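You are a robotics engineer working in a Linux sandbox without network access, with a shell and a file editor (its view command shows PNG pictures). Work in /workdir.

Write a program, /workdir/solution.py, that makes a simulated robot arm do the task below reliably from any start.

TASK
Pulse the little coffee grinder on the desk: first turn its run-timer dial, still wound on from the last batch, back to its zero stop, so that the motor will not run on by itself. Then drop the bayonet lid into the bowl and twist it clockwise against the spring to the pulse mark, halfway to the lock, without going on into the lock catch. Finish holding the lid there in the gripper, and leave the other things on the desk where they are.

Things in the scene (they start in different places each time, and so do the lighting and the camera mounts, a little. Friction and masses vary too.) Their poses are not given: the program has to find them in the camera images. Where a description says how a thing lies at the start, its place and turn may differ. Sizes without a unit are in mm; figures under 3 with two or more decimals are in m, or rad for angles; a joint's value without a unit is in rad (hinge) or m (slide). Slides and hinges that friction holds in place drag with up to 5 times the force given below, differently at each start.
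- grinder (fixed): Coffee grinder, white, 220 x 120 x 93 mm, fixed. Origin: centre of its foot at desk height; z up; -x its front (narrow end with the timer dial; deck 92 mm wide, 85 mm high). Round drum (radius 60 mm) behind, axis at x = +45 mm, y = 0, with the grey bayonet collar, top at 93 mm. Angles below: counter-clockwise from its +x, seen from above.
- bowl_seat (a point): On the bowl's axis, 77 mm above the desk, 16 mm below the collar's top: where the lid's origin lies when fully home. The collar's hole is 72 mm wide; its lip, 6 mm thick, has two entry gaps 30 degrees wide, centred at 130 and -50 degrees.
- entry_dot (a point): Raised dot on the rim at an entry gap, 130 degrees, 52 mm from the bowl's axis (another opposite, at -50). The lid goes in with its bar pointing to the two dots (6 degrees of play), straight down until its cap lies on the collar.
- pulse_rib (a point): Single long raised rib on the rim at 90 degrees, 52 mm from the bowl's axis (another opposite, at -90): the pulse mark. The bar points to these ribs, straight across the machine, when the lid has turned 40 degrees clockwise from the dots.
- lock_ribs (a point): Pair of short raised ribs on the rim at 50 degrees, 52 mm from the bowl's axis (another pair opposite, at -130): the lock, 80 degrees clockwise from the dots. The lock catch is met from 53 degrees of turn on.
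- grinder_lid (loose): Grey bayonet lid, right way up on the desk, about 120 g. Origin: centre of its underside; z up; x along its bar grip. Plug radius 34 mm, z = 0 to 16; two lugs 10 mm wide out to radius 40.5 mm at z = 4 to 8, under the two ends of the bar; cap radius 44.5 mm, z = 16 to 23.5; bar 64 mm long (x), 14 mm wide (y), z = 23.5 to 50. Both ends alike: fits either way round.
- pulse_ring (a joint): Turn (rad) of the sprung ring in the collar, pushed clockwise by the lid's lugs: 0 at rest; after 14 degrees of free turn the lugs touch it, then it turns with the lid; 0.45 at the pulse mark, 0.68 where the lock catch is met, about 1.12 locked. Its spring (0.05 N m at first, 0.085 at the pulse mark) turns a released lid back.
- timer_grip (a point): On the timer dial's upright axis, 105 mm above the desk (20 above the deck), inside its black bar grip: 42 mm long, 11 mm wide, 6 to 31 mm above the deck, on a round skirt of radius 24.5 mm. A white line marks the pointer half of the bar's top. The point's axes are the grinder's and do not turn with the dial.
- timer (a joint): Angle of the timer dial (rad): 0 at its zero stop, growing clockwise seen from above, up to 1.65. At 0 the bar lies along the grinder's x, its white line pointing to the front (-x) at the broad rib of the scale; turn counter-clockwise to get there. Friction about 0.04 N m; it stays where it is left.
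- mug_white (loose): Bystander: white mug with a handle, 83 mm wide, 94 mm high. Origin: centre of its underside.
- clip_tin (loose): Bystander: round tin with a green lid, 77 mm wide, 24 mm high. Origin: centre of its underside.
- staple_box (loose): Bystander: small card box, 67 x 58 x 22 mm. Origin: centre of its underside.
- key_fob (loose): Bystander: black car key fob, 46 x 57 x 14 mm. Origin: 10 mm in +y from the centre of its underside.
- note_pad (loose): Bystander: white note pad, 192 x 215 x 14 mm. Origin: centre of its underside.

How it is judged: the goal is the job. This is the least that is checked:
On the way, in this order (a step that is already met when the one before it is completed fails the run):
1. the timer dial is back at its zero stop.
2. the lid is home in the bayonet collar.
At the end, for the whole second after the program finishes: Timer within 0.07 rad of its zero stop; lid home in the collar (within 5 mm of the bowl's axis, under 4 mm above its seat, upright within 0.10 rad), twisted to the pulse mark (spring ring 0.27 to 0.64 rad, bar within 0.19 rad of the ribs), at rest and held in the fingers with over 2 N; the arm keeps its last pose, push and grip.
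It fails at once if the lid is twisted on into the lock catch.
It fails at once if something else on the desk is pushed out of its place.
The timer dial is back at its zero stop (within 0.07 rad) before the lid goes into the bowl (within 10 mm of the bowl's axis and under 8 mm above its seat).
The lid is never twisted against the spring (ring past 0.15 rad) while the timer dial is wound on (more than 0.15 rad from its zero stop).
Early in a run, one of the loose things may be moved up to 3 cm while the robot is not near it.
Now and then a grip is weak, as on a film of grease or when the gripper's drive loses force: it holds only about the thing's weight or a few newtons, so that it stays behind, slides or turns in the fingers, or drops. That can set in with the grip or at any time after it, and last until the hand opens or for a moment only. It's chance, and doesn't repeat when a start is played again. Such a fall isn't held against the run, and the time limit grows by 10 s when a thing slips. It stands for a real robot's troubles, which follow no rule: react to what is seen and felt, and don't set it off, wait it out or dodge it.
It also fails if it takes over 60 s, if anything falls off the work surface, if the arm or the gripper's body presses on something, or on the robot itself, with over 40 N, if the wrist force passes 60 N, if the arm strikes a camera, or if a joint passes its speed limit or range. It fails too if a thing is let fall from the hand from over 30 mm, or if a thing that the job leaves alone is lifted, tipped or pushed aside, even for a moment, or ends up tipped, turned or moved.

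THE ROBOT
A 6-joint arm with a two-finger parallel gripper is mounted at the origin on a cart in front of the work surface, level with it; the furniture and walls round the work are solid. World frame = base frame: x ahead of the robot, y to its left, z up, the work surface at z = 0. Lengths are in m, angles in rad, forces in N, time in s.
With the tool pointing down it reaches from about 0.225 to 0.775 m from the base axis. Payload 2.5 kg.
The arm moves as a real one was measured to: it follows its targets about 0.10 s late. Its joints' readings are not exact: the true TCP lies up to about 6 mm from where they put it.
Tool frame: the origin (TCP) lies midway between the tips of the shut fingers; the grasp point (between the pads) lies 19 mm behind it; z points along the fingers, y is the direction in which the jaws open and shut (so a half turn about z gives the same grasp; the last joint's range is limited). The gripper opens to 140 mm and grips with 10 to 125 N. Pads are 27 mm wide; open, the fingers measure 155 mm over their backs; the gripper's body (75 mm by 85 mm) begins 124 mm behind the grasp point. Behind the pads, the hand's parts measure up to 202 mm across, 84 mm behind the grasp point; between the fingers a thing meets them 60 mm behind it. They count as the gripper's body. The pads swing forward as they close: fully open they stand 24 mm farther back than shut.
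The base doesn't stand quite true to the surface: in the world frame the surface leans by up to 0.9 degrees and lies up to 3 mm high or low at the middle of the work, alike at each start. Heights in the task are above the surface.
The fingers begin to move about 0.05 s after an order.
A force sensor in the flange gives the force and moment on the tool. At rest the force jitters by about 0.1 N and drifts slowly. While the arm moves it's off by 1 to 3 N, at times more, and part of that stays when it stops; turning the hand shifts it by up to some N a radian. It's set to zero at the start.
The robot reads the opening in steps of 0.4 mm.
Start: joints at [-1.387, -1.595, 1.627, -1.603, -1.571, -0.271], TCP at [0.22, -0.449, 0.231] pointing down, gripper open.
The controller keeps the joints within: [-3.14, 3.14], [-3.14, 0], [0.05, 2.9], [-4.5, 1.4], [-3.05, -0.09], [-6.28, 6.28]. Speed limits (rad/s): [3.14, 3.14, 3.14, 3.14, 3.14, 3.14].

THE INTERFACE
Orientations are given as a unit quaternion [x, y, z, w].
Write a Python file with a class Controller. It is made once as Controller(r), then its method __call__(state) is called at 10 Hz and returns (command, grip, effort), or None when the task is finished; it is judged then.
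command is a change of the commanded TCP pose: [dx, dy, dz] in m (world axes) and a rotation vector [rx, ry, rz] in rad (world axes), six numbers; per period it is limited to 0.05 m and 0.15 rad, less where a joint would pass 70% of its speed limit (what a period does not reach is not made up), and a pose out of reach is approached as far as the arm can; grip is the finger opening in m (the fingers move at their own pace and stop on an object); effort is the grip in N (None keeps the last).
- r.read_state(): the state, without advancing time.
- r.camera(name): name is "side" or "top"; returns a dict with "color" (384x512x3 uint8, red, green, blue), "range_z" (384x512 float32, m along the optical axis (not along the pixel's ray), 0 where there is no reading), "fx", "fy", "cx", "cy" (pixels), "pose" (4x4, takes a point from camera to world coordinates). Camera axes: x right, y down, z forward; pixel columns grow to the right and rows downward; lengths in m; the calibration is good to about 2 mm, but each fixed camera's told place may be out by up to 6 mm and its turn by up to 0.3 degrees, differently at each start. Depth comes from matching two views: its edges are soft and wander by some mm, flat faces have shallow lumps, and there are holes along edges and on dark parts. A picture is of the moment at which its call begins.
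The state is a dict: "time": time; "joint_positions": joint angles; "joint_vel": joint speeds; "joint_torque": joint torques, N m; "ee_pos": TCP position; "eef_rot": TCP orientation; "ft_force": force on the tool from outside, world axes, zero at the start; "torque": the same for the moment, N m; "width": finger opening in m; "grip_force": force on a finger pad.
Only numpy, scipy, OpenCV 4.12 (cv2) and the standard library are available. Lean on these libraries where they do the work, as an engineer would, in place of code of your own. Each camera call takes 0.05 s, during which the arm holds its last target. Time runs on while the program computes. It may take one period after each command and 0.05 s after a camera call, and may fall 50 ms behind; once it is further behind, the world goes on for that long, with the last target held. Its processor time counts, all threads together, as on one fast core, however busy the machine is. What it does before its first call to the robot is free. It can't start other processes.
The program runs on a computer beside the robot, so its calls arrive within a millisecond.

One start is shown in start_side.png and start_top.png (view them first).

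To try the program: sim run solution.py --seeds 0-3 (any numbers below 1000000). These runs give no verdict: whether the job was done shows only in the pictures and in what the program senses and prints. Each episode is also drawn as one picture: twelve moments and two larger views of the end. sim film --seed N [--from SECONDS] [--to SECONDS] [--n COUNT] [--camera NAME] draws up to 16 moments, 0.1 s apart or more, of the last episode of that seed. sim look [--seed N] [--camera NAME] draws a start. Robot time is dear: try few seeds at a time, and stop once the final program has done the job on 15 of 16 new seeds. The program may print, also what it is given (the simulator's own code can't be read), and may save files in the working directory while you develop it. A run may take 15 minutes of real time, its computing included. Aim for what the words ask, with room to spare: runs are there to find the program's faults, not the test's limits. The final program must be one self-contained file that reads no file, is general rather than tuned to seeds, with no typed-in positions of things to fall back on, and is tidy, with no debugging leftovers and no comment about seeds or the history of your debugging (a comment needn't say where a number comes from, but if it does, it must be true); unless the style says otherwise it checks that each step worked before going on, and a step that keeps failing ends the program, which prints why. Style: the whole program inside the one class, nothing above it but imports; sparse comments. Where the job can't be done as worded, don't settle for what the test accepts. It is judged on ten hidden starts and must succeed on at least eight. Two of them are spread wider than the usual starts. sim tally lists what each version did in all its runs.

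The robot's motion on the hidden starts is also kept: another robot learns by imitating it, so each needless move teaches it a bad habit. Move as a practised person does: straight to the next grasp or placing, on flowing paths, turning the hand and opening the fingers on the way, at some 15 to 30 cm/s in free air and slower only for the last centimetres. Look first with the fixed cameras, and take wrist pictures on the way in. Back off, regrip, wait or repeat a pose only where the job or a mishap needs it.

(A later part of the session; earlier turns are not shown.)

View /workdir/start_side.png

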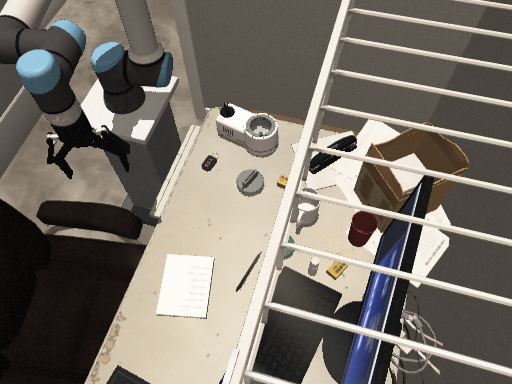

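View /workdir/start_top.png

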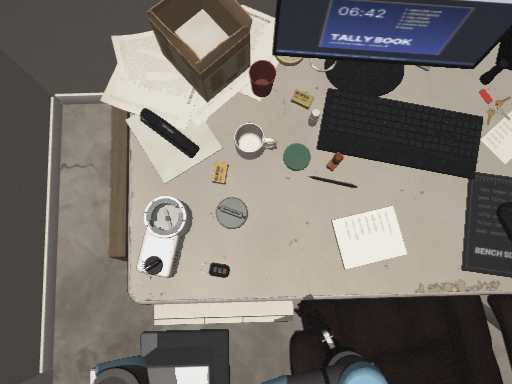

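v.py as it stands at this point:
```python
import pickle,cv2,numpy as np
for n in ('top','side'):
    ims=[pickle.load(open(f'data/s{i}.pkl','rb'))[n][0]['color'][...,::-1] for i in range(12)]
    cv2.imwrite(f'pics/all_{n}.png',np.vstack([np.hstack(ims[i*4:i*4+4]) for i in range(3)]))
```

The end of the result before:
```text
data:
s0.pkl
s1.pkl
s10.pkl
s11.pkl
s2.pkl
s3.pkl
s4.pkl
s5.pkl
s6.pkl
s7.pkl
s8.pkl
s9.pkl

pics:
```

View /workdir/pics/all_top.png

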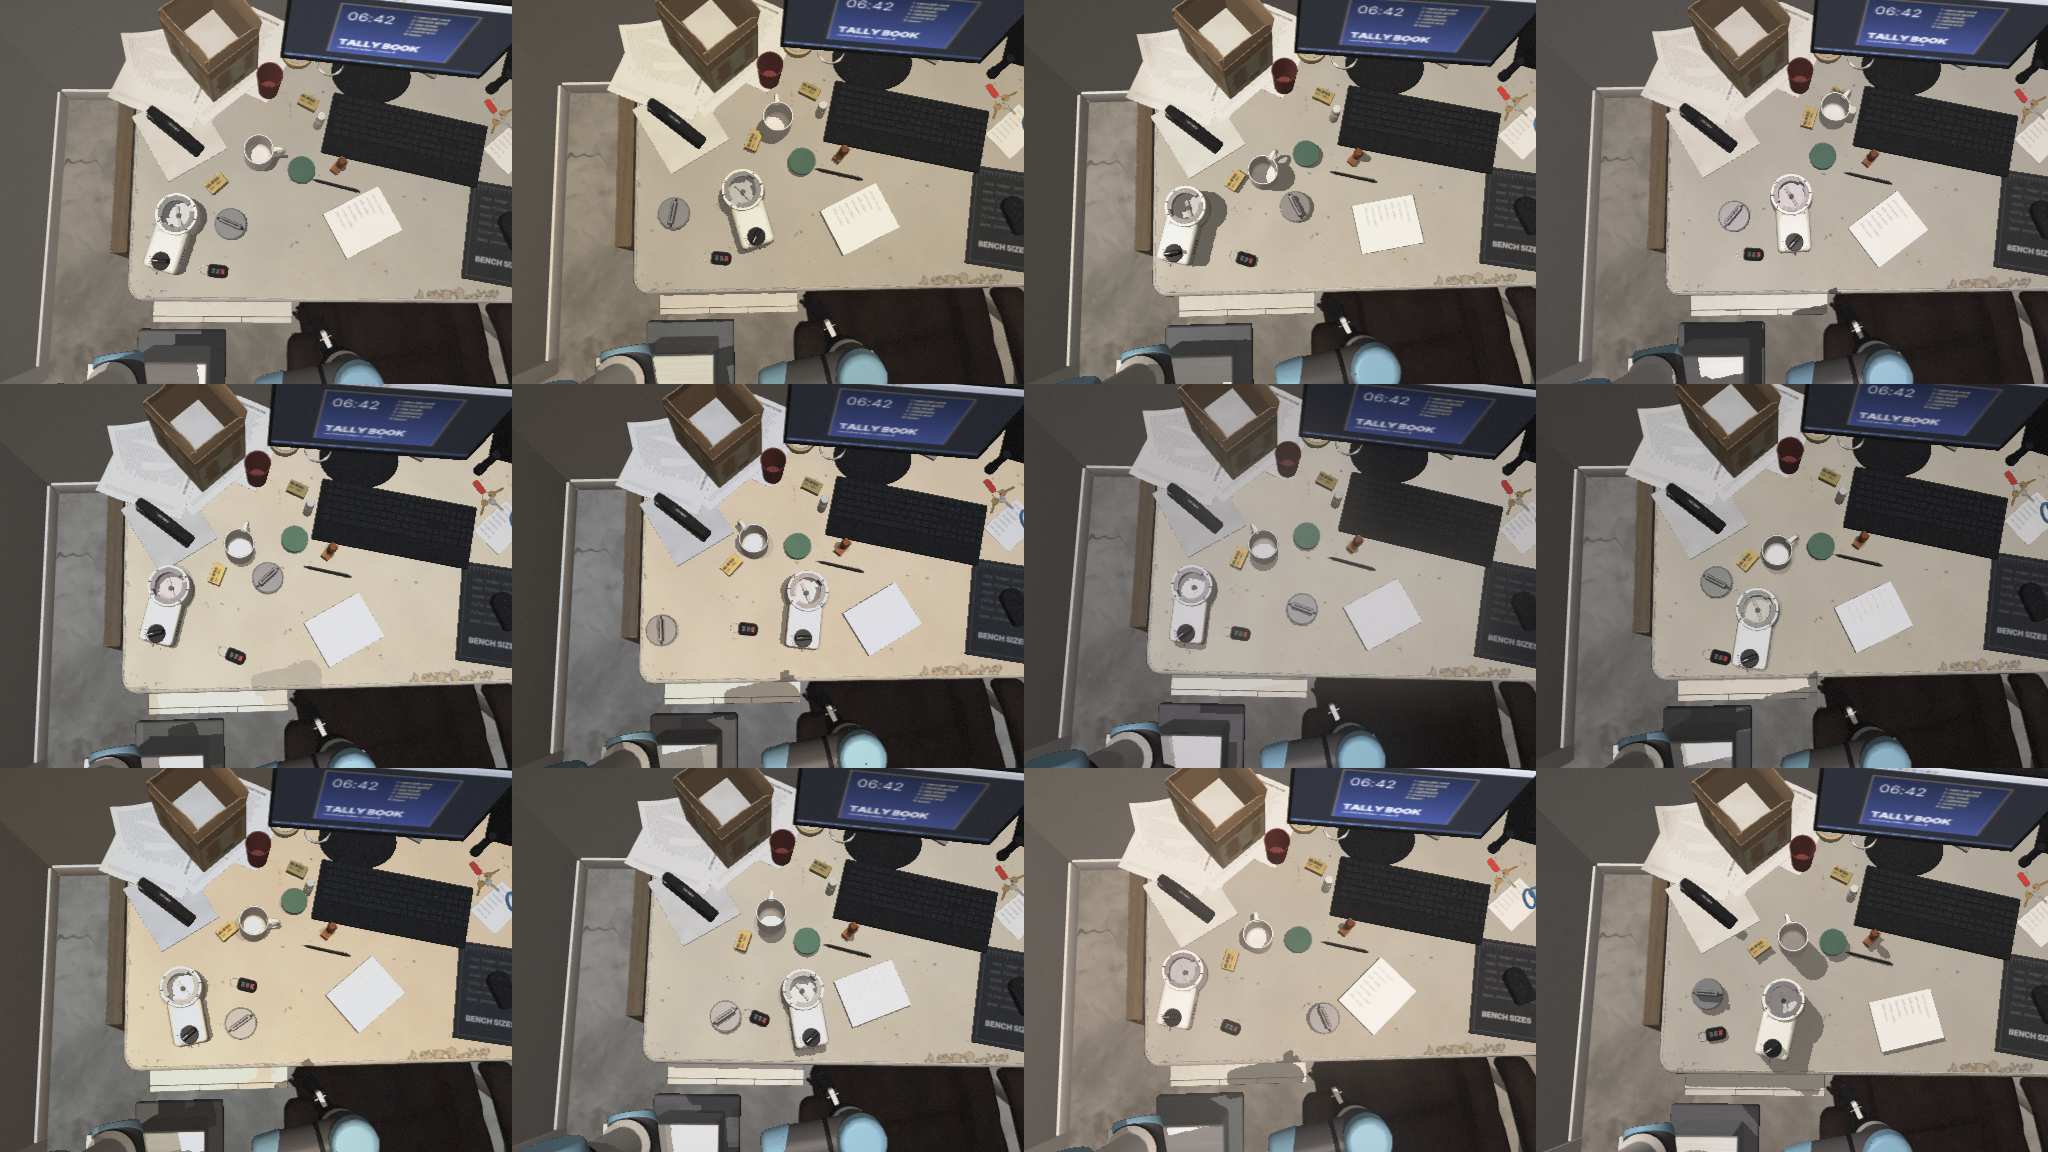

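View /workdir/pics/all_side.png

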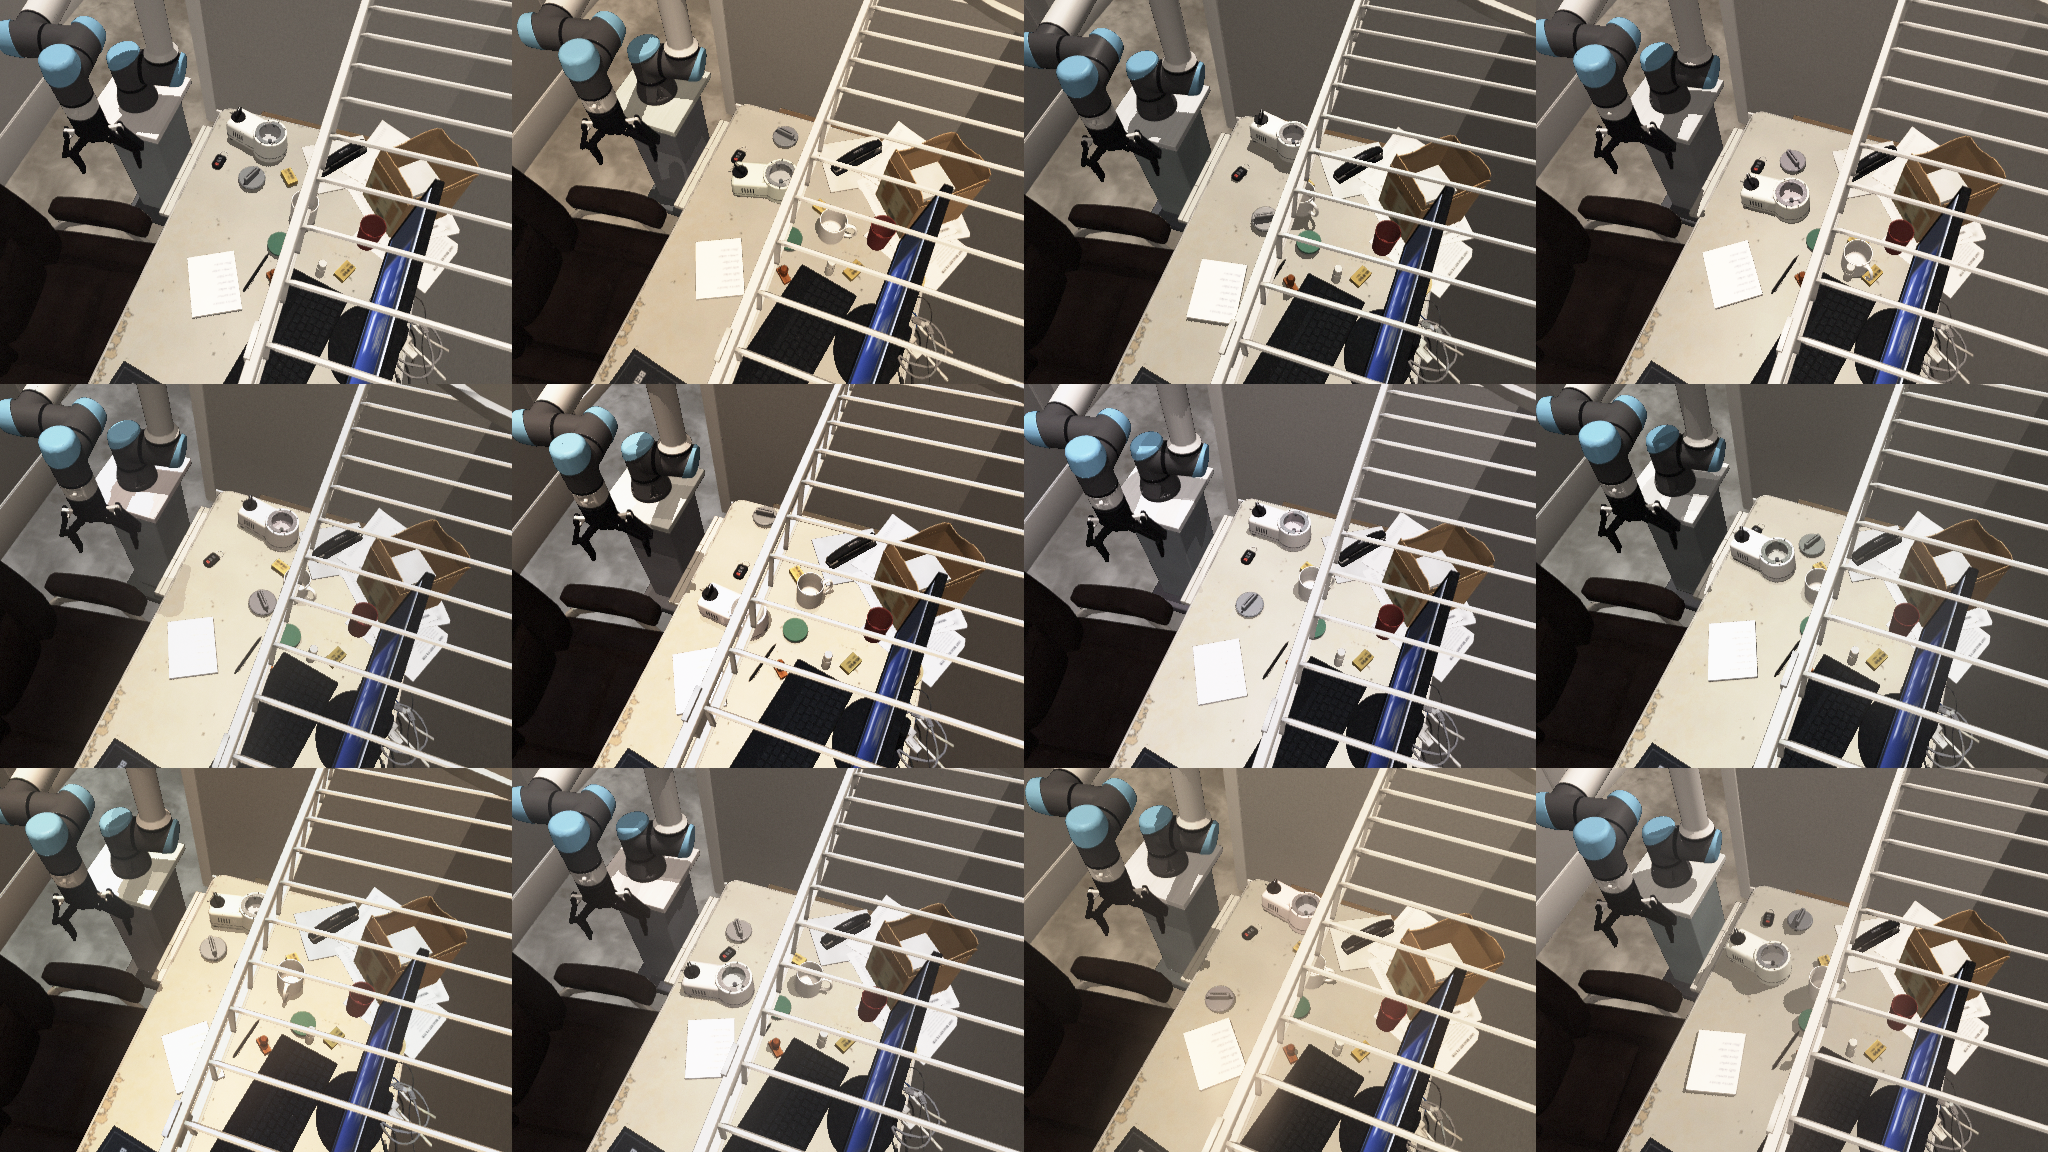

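```bash
cd /workdir; cat > util.py <<'E'
import pickle,cv2,numpy as np
def load(i): return pickle.load(open(f'data/s{i}.pkl','rb'))
def cloud(c):
    z=c['range_z'];v,u=np.mgrid[:384,:512]
    P=np.dstack([(u-c['cx'])/c['fx']*z,(v-c['cy'])/c['fy']*z,z])
    return P@c['pose'][:3,:3].T+c['pose'][:3,3], z>0
E
cat > v.py <<'E'
from util import *
rows=[]
for i,(u,v) in ((0,(135,180)),(3,(175,160)),(11,(150,190))):
    d=load(i);c=d['top'][0]
    P,ok=cloud(c)
    h=cv2.applyColorMap(np.clip((P[...,2]+.01)/.13*255,0,255).astype('u1'),cv2.COLORMAP_TURBO);h[~ok]=0
    P2,ok2=cloud(d['top'][1]); print('temporal',np.std((P-P2)[...,2][ok&ok2][::1]), np.median(abs(P-P2)[...,2][ok&ok2]), np.std(c['color'].astype(float)-d['top'][1]['color']))
    f=lambda a:cv2.resize(a[v:v+110,u:u+130],None,fx=6,fy=6,interpolation=cv2.INTER_NEAREST)
    rows.append(np.hstack([f(c['color'][...,::-1]),f(h)]))
cv2.imwrite('pics/z.png',np.vstack(rows))
d=load(0);o=[]
for n in('top','side'):
    P,ok=cloud(d[n][0]);h=cv2.applyColorMap(np.clip((P[...,2]+.02)/.14*255,0,255).astype('u1'),cv2.COLORMAP_TURBO);h[~ok]=0;o.append(h)
cv2.imwrite('pics/h.png',cv2.resize(np.hstack(o),None,fx=2,fy=2))
P,ok=cloud(d['side'][0]); 
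for v,u in((100,330),(200,298),(300,262),(40,345),(50,200),(300,60),(218,100)): print(P[v,u-3:u+4].round(2).tolist())
E
python3 v.py
```

View /workdir/pics/z.png

View /workdir/pics/h.png

```text
temporal 0.007301925861803935 0.0037937185735009704 1.8221394397630666
temporal 0.0074346932224278375 0.0038762332618016426 1.8977672857771404
temporal 0.007100692974160184 0.0037677025699809352 1.8712871274492577
[[0.81, -0.95, 1.2], [0.81, -0.95, 1.2], [0.81, -0.95, 1.2], [0.81, -0.95, 1.2], [0.79, -0.77, 1.02], [0.79, -0.79, 1.03], [0.79, -0.79, 1.04]]
[[0.81, -0.95, 1.2], [0.81, -0.95, 1.2], [0.79, -0.83, 1.0], [0.79, -0.85, 1.03], [0.79, -0.86, 1.04], [0.79, -0.86, 1.04], [0.79, -0.86, 1.04]]
[[0.67, -0.6, 0.0], [0.81, -0.95, 1.2], [0.71, -0.69, 0.31], [0.75, -0.79, 0.65], [0.78, -0.86, 0.88], [0.79, -0.89, 0.98], [0.79, -0.9, 1.02]]
[[0.66, 0.58, -0.02], [0.67, 0.57, -0.01], [0.67, 0.57, -0.01], [0.81, -0.95, 1.2], [0.81, -0.95, 1.2], [0.81, -0.95, 1.2], [0.81, -0.95, 1.2]]
[[-0.04, 0.58, -0.24], [-0.02, 0.56, -0.22], [-0.01, 0.56, -0.22], [0.0, 0.55, -0.2], [0.0, 0.55, -0.21], [0.01, 0.55, -0.21], [0.01, 0.55, -0.21]]
[[0.01, -0.74, -0.19], [0.02, -0.74, -0.2], [0.02, -0.74, -0.2], [0.02, -0.74, -0.2], [0.81, -0.95, 1.2], [0.03, -0.74, -0.2], [0.03, -0.74, -0.2]]
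[[0.06, -0.48, -0.07], [0.81, -0.95, 1.2], [0.81, -0.95, 1.2], [0.81, -0.95, 1.2], [0.81, -0.95, 1.2], [0.81, -0.95, 1.2], [0.08, -0.47, -0.07]]
```

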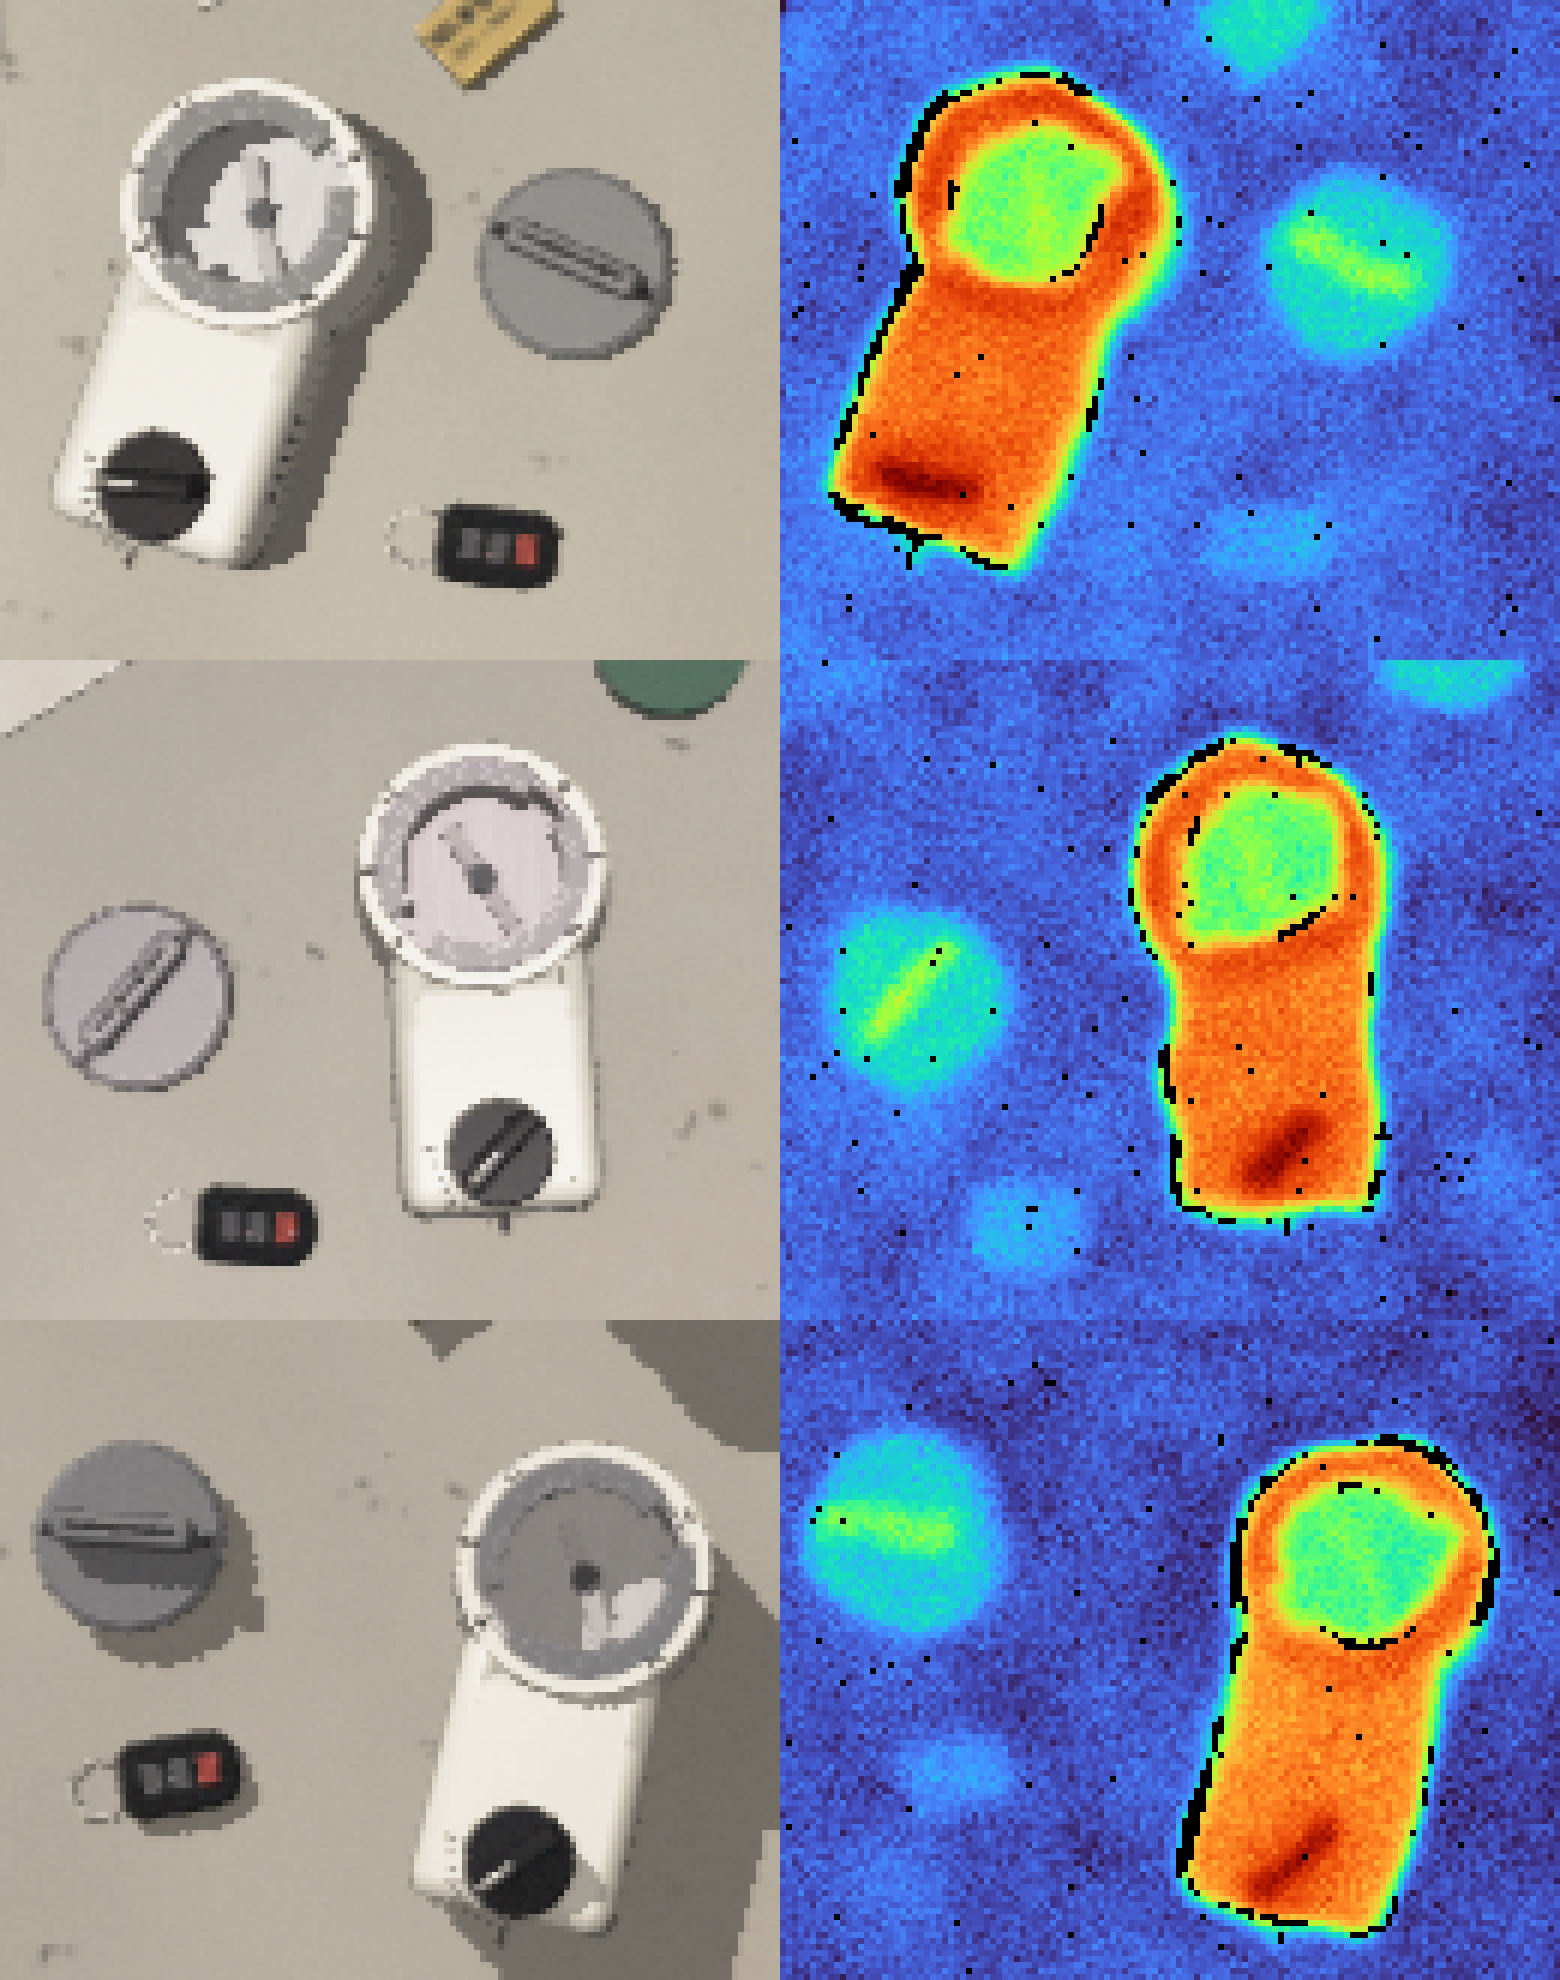

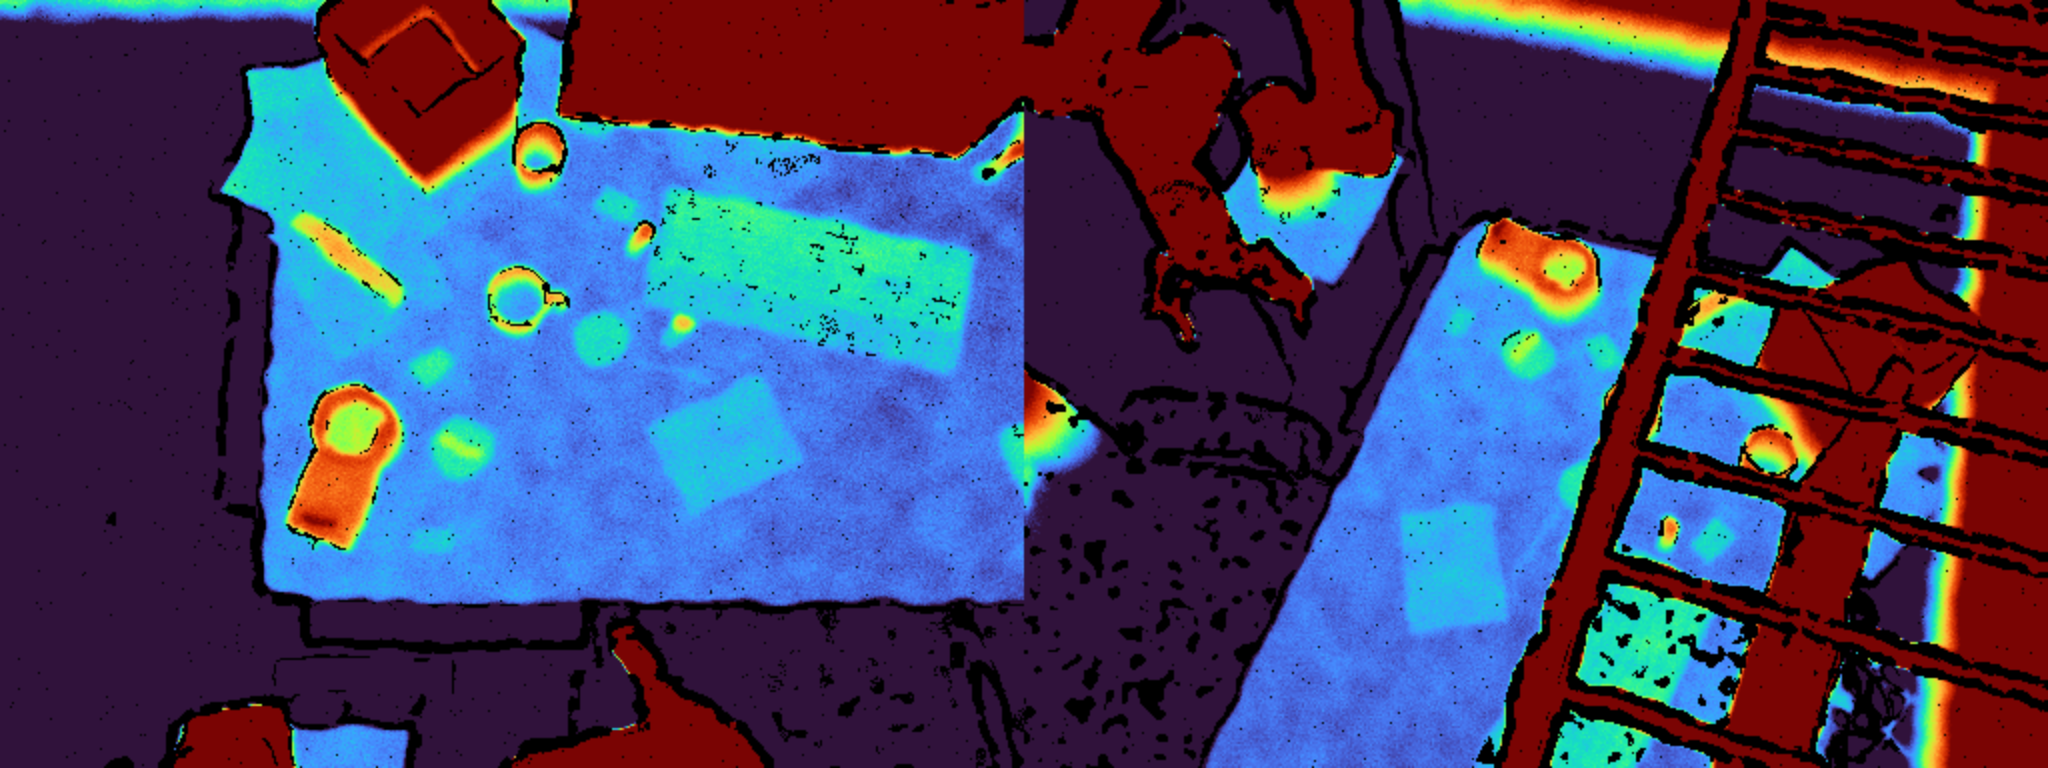

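```bash
cd /workdir; cat > per.py <<'E'
import cv2, numpy as np
from scipy import ndimage, optimize
class P:
    CELL=0.004
    X0,Y0,NX,NY=0.16,-0.60,160,290
    def cloud(s,cam):
        z=cam['range_z']; v,u=np.nonzero(z>0); z=z[v,u]
        p=np.c_[(u-cam['cx'])/cam['fx']*z,(v-cam['cy'])/cam['fy']*z,z]
        return p@cam['pose'][:3,:3].T+cam['pose'][:3,3]
    def desk(s,cam):
        p=s.cloud(cam)[::5]
        p=p[(abs(p[:,2])<.03)&(p[:,0]>.2)&(np.hypot(p[:,0],p[:,1])<.8)]
        A=np.c_[p[:,:2],np.ones(len(p))]
        c=np.array([0,0,np.percentile(p[:,2],35)])
        for tol in (.012,.009,.007,.006,.006,.006):
            k=abs(A@c-p[:,2])<tol
            c=np.linalg.lstsq(A[k],p[k,2],rcond=None)[0]
        return c
    def hmap(s,cam):
        p=s.cloud(cam); h=p[:,2]-p[:,:2]@cam['desk'][:2]-cam['desk'][2]
        i=np.rint((p[:,0]-s.X0)/s.CELL).astype(int); j=np.rint((p[:,1]-s.Y0)/s.CELL).astype(int)
        k=(i>=0)&(i<s.NX)&(j>=0)&(j<s.NY)&(h>-.02)&(h<.17)
        idx=i[k]*s.NY+j[k]
        n=np.bincount(idx,minlength=s.NX*s.NY); t=np.bincount(idx,h[k],s.NX*s.NY)
        return (t/np.maximum(n,1)).reshape(s.NX,s.NY).astype('f4'),(n>0).reshape(s.NX,s.NY).astype('f4')
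    def match(s,hm,model,half,yaws):
        H,V=hm; g=np.arange(-half,half+1)*s.CELL; X,Y=np.meshgrid(g,g,indexing='ij')
        best=(9,)
        cc=lambda a,b:cv2.filter2D(a,-1,b.astype('f4'),borderType=cv2.BORDER_CONSTANT)
        for a in yaws:
            T,W=model(X*np.cos(a)+Y*np.sin(a),Y*np.cos(a)-X*np.sin(a))
            n=cc(V,W); e=(cc(H*H,W)-2*cc(H,W*T)+cc(V,W*T*T))/np.maximum(n,1)
            e[n<.6*W.sum()]=9
            i,j=np.unravel_index(e.argmin(),e.shape)
            if e[i,j]<best[0]: best=(e[i,j],np.array([s.X0+i*s.CELL,s.Y0+j*s.CELL]),a)
        return np.sqrt(best[0]),best[1],best[2]
    def gmodel(s,x,y):
        r=np.hypot(x,y); deck=(x>-.15)&(x<0)&(abs(y)<.042)&(r>.055)
        out=(r>.072)&((x<-.167)|(x>0)|(abs(y)>.06))&(r<.08)|((abs(y)>.06)&(abs(y)<.068)&(x<-.05)&(x>-.15))
        ring=(r>.04)&(r<.055); bowl=r<.028
        return .085*deck+.09*ring+.05*bowl,(deck|ring|bowl|out)*1.
    def lmodel(s,x,y):
        r=np.hypot(x,y); bar=(abs(x)<.03)&(abs(y)<.006)
        cap=(r<.04)&(abs(y)>.012); out=(r>.052)&(r<.058)
        return .043*bar+.0235*cap,3.*bar+cap+.5*out
    def sample(s,cam,xy,h,img=None):
        z=xy@cam['desk'][:2]+cam['desk'][2]+h
        p=(np.concatenate([xy,z[...,None]],-1)-cam['pose'][:3,3])@cam['pose'][:3,:3]
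        u=p[...,0]/p[...,2]*cam['fx']+cam['cx']; v=p[...,1]/p[...,2]*cam['fy']+cam['cy']
        return cv2.remap(cam['color'] if img is None else img,u.astype('f4'),v.astype('f4'),cv2.INTER_CUBIC)
E
cat > v.py <<'E'
from util import *; from per import P; import time
s=P();rows=[]
for i in range(12):
  row=[]
  for n in('top','side'):
    c=load(i)[n][0];t=time.time();c['desk']=s.desk(c);hm=s.hmap(c);t1=time.time()
    g=s.match(hm,s.gmodel,42,np.radians(np.arange(-180,180,10)));t2=time.time();l=s.match(hm,s.lmodel,15,np.radians(np.arange(0,180,15)))
    print(i,n,(c['desk'][:2]*57.3).round(2),round(c['desk']@[.42,.05,1]*1e3,1),'G %.4f'%g[0],g[1].round(3),round(g[2]*57.3),'L %.4f'%l[0],l[1].round(3),round(l[2]*57.3),np.round([t1-t,t2-t1,time.time()-t2],3))
    gg=np.linspace(.07,-.07,160);X,Y=np.meshgrid(gg,gg,indexing='ij');G=np.dstack([X,Y])
    d=g[1]-.125*np.array([np.cos(g[2]),np.sin(g[2])])
    row+=[s.sample(c,g[1]+G,.093),s.sample(c,d+G*.6,.091),s.sample(c,l[1]+G,.0235)]
  rows.append(np.hstack(row))
cv2.imwrite('pics/z.png',np.hstack([np.vstack(rows[:6]),np.vstack(rows[6:])])[...,::-1])
E
python3 v.py
```

View /workdir/pics/z.png

```text
0 top [0.1  0.75] 8.8 G 0.0085 [ 0.552 -0.08 ] -20 L 0.0038 [ 0.532 -0.22 ] 60 [0.615 2.416 0.772]
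0 side [-0.26  0.88] 10.8 G 0.0125 [ 0.548 -0.08 ] -20 L 0.0047 [ 0.52  -0.216] 75 [0.048 2.05  0.768]
1 top [0.2 0.7] 1.5 G 0.0096 [ 0.588 -0.236] 20 L 0.0043 [ 0.536 -0.044] 165 [0.035 1.952 1.054]
1 side [0.4  0.56] 1.9 G 0.0175 [ 0.588 -0.248] 20 L 0.0046 [ 0.54  -0.052] 0 [0.063 1.909 0.828]
2 top [0.34 0.73] 9.1 G 0.0088 [ 0.568 -0.036] -10 L 0.0039 [ 0.568 -0.348] 15 [0.04  2.226 0.811]
2 side [0.5  0.78] -2.8 G 0.0403 [ 0.42  -0.032] -180 L 0.0080 [ 0.552 -0.34 ] 0 [0.051 2.176 1.045]
3 top [0.18 0.36] 6.0 G 0.0087 [ 0.588 -0.304] 0 L 0.0048 [ 0.536 -0.136] 135 [0.185 2.486 0.976]
3 side [0.04 0.35] -2.5 G 0.0077 [ 0.588 -0.292] 0 L 0.0048 [ 0.54  -0.132] 150 [0.04  2.231 1.017]
4 top [0.28 0.64] 4.7 G 0.0095 [ 0.6   -0.076] -10 L 0.0059 [ 0.62  -0.344] 135 [0.045 2.575 1.056]
4 side [-0.21  0.89] 6.8 G 0.0179 [ 0.6   -0.084] -10 L 0.0090 [ 0.62  -0.348] 135 [0.036 2.088 0.82 ]
5 top [0.31 0.57] -6.4 G 0.0094 [ 0.564 -0.42 ] -10 L 0.0038 [0.464 0.   ] 0 [0.192 2.025 0.789]
5 side [0.61 0.73] 1.2 G 0.0316 [ 0.392 -0.364] 150 L 0.0106 [ 0.452 -0.004] 30 [0.037 1.872 0.738]
6 top [0.4  0.63] 10.5 G 0.0087 [ 0.56  -0.068] 0 L 0.0042 [ 0.512 -0.376] 75 [0.033 1.902 0.771]
6 side [0.18 0.68] 5.4 G 0.0104 [ 0.564 -0.064] 0 L 0.0043 [ 0.512 -0.364] 75 [0.032 1.957 0.771]
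7 top [0.71 0.68] 2.4 G 0.0076 [ 0.504 -0.232] -10 L 0.0040 [ 0.588 -0.116] 60 [0.128 1.899 0.746]
7 side [0.46 0.53] 5.2 G 0.0076 [ 0.496 -0.228] -10 L 0.0046 [ 0.58  -0.112] 60 [0.036 1.843 0.791]
8 top [0.18 0.74] 9.6 G 0.0087 [ 0.54  -0.108] 10 L 0.0039 [ 0.44  -0.268] 120 [0.056 1.928 0.761]
8 side [0.13 0.49] 2.1 G 0.0393 [ 0.38  -0.144] -170 L 0.0041 [ 0.432 -0.264] 120 [0.037 1.882 0.761]
9 top [0.19 0.61] 9.8 G 0.0092 [ 0.524 -0.384] 10 L 0.0040 [ 0.452 -0.168] 120 [0.163 1.919 0.751]
9 side [0.74 0.82] 1.5 G 0.0099 [ 0.508 -0.376] 10 L 0.0041 [ 0.44  -0.164] 120 [0.105 1.878 0.763]
10 top [0.25 1.  ] 8.0 G 0.0088 [ 0.576 -0.056] -10 L 0.0040 [ 0.436 -0.448] 15 [0.117 1.897 0.758]
10 side [0.09 0.76] 3.3 G 0.0391 [ 0.448 -0.048] -180 L 0.0047 [ 0.432 -0.436] 30 [0.041 1.901 0.778]
11 top [0.1  0.62] 3.8 G 0.0084 [ 0.508 -0.276] -10 L 0.0036 [ 0.528 -0.064] 75 [0.032 1.896 0.765]
11 side [0.58 0.68] 8.3 G 0.0070 [ 0.512 -0.272] -10 L 0.0046 [ 0.528 -0.064] 90 [0.044 1.902 0.768]
```

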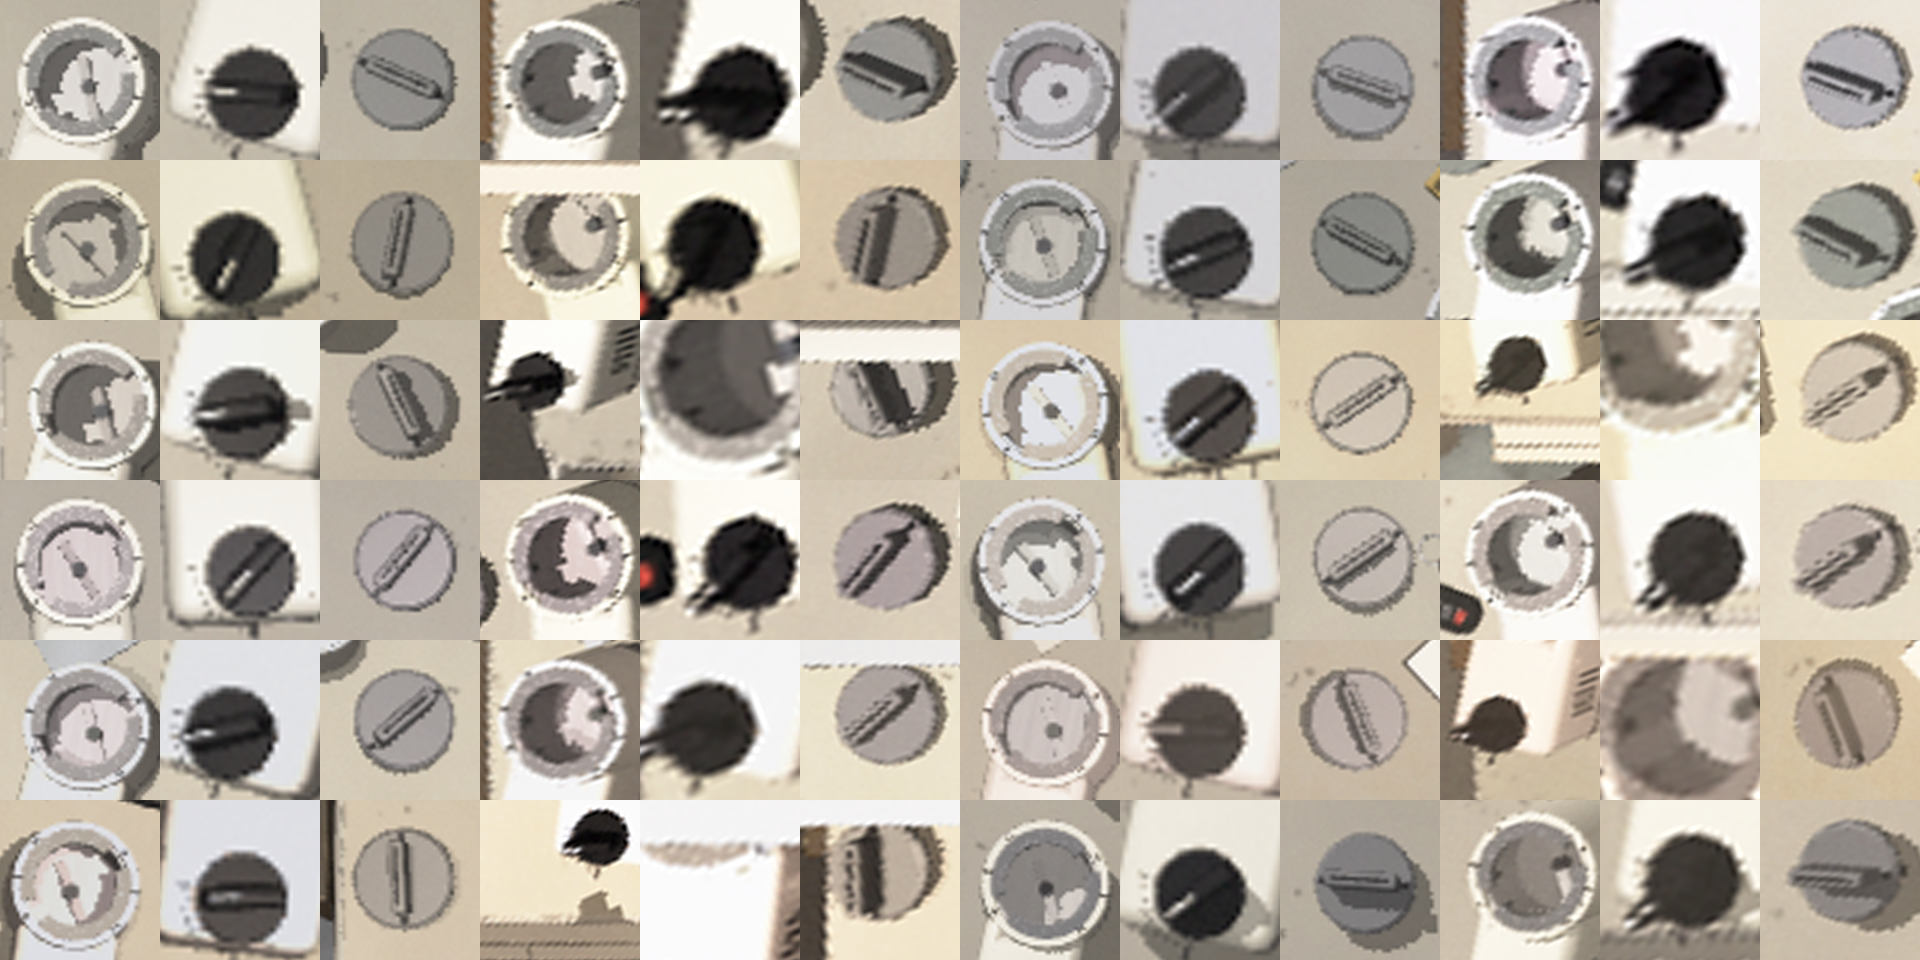

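```bash
cd /workdir; cat > per.py <<'E'
import cv2, numpy as np
from scipy import fft, ndimage, optimize
class P:
    CELL=0.004
    CORNER=np.array([0.2,-0.72]); SHAPE=(160,270)
    def __init__(s):
        cv2.setNumThreads(1)
        s.gt=s.templates(s.gmodel,np.radians(np.arange(-180,180,10)))
        s.lt=s.templates(s.lmodel,np.radians(np.arange(0,180,15)))
    def cloud(s,cam):
        z=cam['range_z']; v,u=np.nonzero(z>0); z=z[v,u]
        p=np.c_[(u-cam['cx'])/cam['fx']*z,(v-cam['cy'])/cam['fy']*z,z]
        return np.einsum('nj,ij->ni',p,cam['pose'][:3,:3])+cam['pose'][:3,3]
    def desk(s,p):
        p=p[::5]
        p=p[(abs(p[:,2])<.03)&(p[:,0]>.2)&(np.hypot(p[:,0],p[:,1])<.85)]
        A=np.c_[p[:,:2],np.ones(len(p))]
        c=np.array([0,0,np.percentile(p[:,2],35)])
        for tol in (.012,.009,.007,.006,.006,.006):
            k=abs(A@c-p[:,2])<tol
            c=np.linalg.solve(A[k].T@A[k],A[k].T@p[k,2])
        return c
    def hmap(s,cam,p):
        h=p[:,2]-p[:,0]*cam['desk'][0]-p[:,1]*cam['desk'][1]-cam['desk'][2]
        ij=np.rint((p[:,:2]-s.CORNER)/s.CELL).astype(int)
        k=(ij>=0).all(1)&(ij<s.SHAPE).all(1)&(h>-.02)&(h<.17)
        idx=np.ravel_multi_index(ij[k].T,s.SHAPE); N=np.prod(s.SHAPE)
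        n=np.bincount(idx,minlength=N); t=np.bincount(idx,h[k],N)
        return (t/np.maximum(n,1)).reshape(s.SHAPE).astype('f4'),(n>0).reshape(s.SHAPE).astype('f4')
    def templates(s,model,yaws):
        X,Y=np.meshgrid(*[fft.fftfreq(n,1/n)*s.CELL for n in s.SHAPE],indexing='ij')
        out=[]
        for a in yaws:
            T,W=model(X*np.cos(a)+Y*np.sin(a),Y*np.cos(a)-X*np.sin(a))
            W=W/W.sum()
            out.append((a,fft.rfft2(np.array([W,-2*W*T,W*T*T],'f4')).conj()))
        return out
    def match(s,hm,templates):
        H,V=hm; F=fft.rfft2(np.array([H*H,H,V]))
        best=(9,)
        for a,T in templates:
            n=fft.irfft2(F[2]*T[0],s.SHAPE)
            e=np.where(n>.6,fft.irfft2((F*T).sum(0),s.SHAPE)/np.maximum(n,.6),1)
            ij=np.unravel_index(e.argmin(),e.shape)
            if e[ij]<best[0]: best=(e[ij],s.CORNER+np.array(ij)*s.CELL,a)
        return np.sqrt(best[0]),best[1],best[2]
    def gmodel(s,x,y):
        r=np.hypot(x,y); deck=(x>-.15)&(x<0)&(abs(y)<.042)&(r>.055)
        out=(r>.072)&(x>0)&(r<.08)|((abs(y)>.06)&(abs(y)<.068)&(x<-.05)&(x>-.15))
        ring=(r>.04)&(r<.055); bowl=r<.028
        return .085*deck+.09*ring+.05*bowl,(deck|ring|bowl|out)*1.
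    def lmodel(s,x,y):
        r=np.hypot(x,y); bar=(abs(x)<.03)&(abs(y)<.006)
        cap=(r<.04)&(abs(y)>.012); out=(r>.052)&(r<.058)
        return .043*bar+.0235*cap,3.*bar+cap+.5*out
    def sample(s,cam,xy,h,img=None):
        z=xy@cam['desk'][:2]+cam['desk'][2]+h
        p=(np.concatenate([xy,z[...,None]],-1)-cam['pose'][:3,3])@cam['pose'][:3,:3]
        u=p[...,0]/p[...,2]*cam['fx']+cam['cx']; v=p[...,1]/p[...,2]*cam['fy']+cam['cy']
        return cv2.remap(cam['grey'] if img is None else img,u.astype('f4'),v.astype('f4'),cv2.INTER_CUBIC)
    def circle(s,cam,c,h,radius,sign,reach=.01):
        t=np.linspace(0,2*np.pi,72,endpoint=False); D=np.c_[np.cos(t),np.sin(t)]
        def score(cs):
            cs=np.atleast_2d(cs)[:,None]
            g=s.sample(cam,cs+(radius+.0015)*D,h)-s.sample(cam,cs+(radius-.0015)*D,h)
            return np.tanh(sign*g/.25).mean(1)
        for step,n in ((.0015,int(reach/.0015)),(.0003,5)):
            g=np.arange(-n,n+1)*step; cs=c+np.stack(np.meshgrid(g,g),-1).reshape(-1,2)
            sc=score(cs); c=cs[sc.argmax()]
        return c,sc.max()
    def prep(s,c):
        p=s.cloud(c);c['desk']=s.desk(p);c['grey']=np.log(cv2.cvtColor(c['color'],cv2.COLOR_RGB2GRAY).astype('f4')+20)
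        return s.hmap(c,p)
E
cat > v.py <<'E'
from util import *; from per import P; import time
s=P();rows=[];prof=[[],[],[]];rect=[[],[],[]]
for i in range(12):
    c=load(i)['top'][0];t=time.process_time();hm=s.prep(c);t1=time.process_time()
    g=s.match(hm,s.gt);t2=time.process_time();l=s.match(hm,s.lt);t3=time.process_time()
    d=g[1]-.125*np.array([np.cos(g[2]),np.sin(g[2])])
    b,sb=s.circle(c,g[1],.093,.049,1); d,sd=s.circle(c,d,.09,.0245,1,.024); L,sl=s.circle(c,l[1],.022,.0445,1)
    yaw=np.arctan2(*(b-d)[::-1])
    print(i,b.round(4),d.round(4),L.round(4),np.round([sb,sd,sl],2),round(np.linalg.norm(b-d)*1e3,1),round(yaw*57.3,1),np.round([t1-t,t2-t1,t3-t2,time.process_time()-t3],3))
    tt=np.linspace(0,6.283,72);rr=np.arange(0.015,0.07,.001);D=np.c_[np.cos(tt),np.sin(tt)]
    gg=np.linspace(.07,-.07,400);X,Y=np.meshgrid(gg,gg,indexing='ij');G=np.dstack([X*np.cos(yaw)-Y*np.sin(yaw),X*np.sin(yaw)+Y*np.cos(yaw)])
    for k,(cc,h) in enumerate(((b,.093),(d,.09),(L,.022))):
        prof[k].append(np.median(s.sample(c,cc+rr[:,None,None]*D,h),1)); rect[k].append(s.sample(c,cc+G,h,c['color']))
np.set_printoptions(linewidth=200,suppress=True)
print(np.c_[rr*1e3,np.mean(prof,1).T].round(2))
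cv2.imwrite('pics/z.png',np.hstack([np.mean(r,0) for r in rect])[...,::-1].astype('u1'))
E
python3 v.py
```

View /workdir/pics/z.png

```text
0 [ 0.5514 -0.0806] [ 0.427  -0.0438] [ 0.5317 -0.2236] [0.72 0.99 0.68] 129.7 -16.5 [0.134 0.06  0.02  0.037]
1 [ 0.5859 -0.2411] [ 0.4606 -0.2761] [ 0.5318 -0.0461] [0.72 0.99 0.55] 130.0 15.6 [0.035 0.029 0.01  0.019]
2 [ 0.5635 -0.0465] [ 0.438  -0.0155] [ 0.5599 -0.3552] [0.64 0.96 0.51] 129.3 -13.9 [0.034 0.032 0.013 0.02 ]
3 [ 0.5862 -0.3028] [ 0.4573 -0.3103] [ 0.5354 -0.1405] [0.54 0.97 0.73] 129.1 3.3 [0.033 0.027 0.009 0.019]
4 [ 0.5949 -0.0817] [ 0.4697 -0.0492] [ 0.6191 -0.3479] [0.62 0.96 0.79] 129.4 -14.6 [0.034 0.027 0.009 0.019]
5 [ 0.5598 -0.4164] [ 0.4316 -0.3992] [ 0.4649 -0.0033] [0.46 0.95 0.76] 129.4 -7.6 [0.034 0.028 0.009 0.019]
6 [ 0.5564 -0.077 ] [ 0.4275 -0.0677] [ 0.5054 -0.379 ] [0.49 0.97 0.55] 129.2 -4.1 [0.037 0.027 0.009 0.019]
7 [ 0.5019 -0.2347] [ 0.374  -0.2136] [ 0.5846 -0.1185] [0.67 0.99 0.75] 129.6 -9.4 [0.031 0.025 0.009 0.018]
8 [ 0.5352 -0.1125] [ 0.4082 -0.1348] [ 0.4373 -0.2692] [0.36 0.97 0.74] 128.9 10.0 [0.033 0.031 0.013 0.018]
9 [ 0.5228 -0.384 ] [ 0.3958 -0.406 ] [ 0.4529 -0.171 ] [0.41 0.97 0.51] 128.9 9.8 [0.04  0.028 0.01  0.019]
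10 [ 0.5736 -0.0602] [ 0.4466 -0.034 ] [ 0.4363 -0.4444] [0.65 0.95 0.46] 129.7 -11.7 [0.035 0.027 0.009 0.019]
11 [ 0.5041 -0.2811] [ 0.3777 -0.2543] [ 0.5244 -0.0691] [0.76 0.99 0.66] 129.2 -12.0 [0.075 0.028 0.009 0.02 ]
[[15.    5.34  4.45  5.09]
 [16.    5.34  4.45  5.12]
 [17.    5.34  4.45  5.14]
 [18.    5.34  4.45  5.15]
 [19.    5.34  4.44  5.16]
 [20.    5.35  4.43  5.16]
 [21.    5.35  4.43  5.16]
 [22.    5.35  4.49  5.17]
 [23.    5.35  4.68  5.18]
 [24.    5.35  4.96  5.19]
 [25.    5.35  5.24  5.18]
 [26.    5.35  5.43  5.19]
 [27.    5.34  5.5   5.18]
 [28.    5.32  5.51  5.19]
 [29.    5.28  5.51  5.19]
 [30.    5.25  5.51  5.19]
 [31.    5.2   5.51  5.19]
 [32.    5.15  5.51  5.19]
 [33.    5.11  5.51  5.19]
 [34.    5.09  5.51  5.19]
 [35.    5.1   5.51  5.19]
 [36.    5.12  5.51  5.19]
 [37.    5.16  5.51  5.19]
 [38.    5.21  5.5   5.18]
 [39.    5.21  5.5   5.15]
 [40.    5.21  5.49  5.09]
 [41.    5.2   5.47  5.02]
 [42.    5.2   5.45  4.96]
 [43.    5.2   5.4   4.96]
 [44.    5.2   5.36  5.01]
 [45.    5.19  5.34  5.1 ]
 [46.    5.19  5.33  5.19]
 [47.    5.21  5.34  5.28]
 [48.    5.27  5.34  5.32]
 [49.    5.36  5.34  5.33]
 [50.    5.45  5.33  5.33]
 [51.    5.51  5.33  5.33]
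 [52.    5.53  5.33  5.33]
 [53.    5.52  5.33  5.33]
 [54.    5.48  5.34  5.33]
 [55.    5.39  5.34  5.33]
 [56.    5.31  5.34  5.33]
 [57.    5.28  5.34  5.33]
 [58.    5.3   5.34  5.33]
 [59.    5.31  5.34  5.33]
 [60.    5.32  5.34  5.32]
 [61.    5.32  5.34  5.33]
 [62.    5.32  5.34  5.33]
 [63.    5.32  5.34  5.33]
 [64.    5.32  5.34  5.33]
 [65.    5.32  5.34  5.33]
 [66.    5.32  5.34  5.32]
 [67.    5.32  5.34  5.32]
 [68.    5.32  5.34  5.32]
 [69.    5.32  5.34  5.32]
 [70.    5.32  5.34  5.33]]
```

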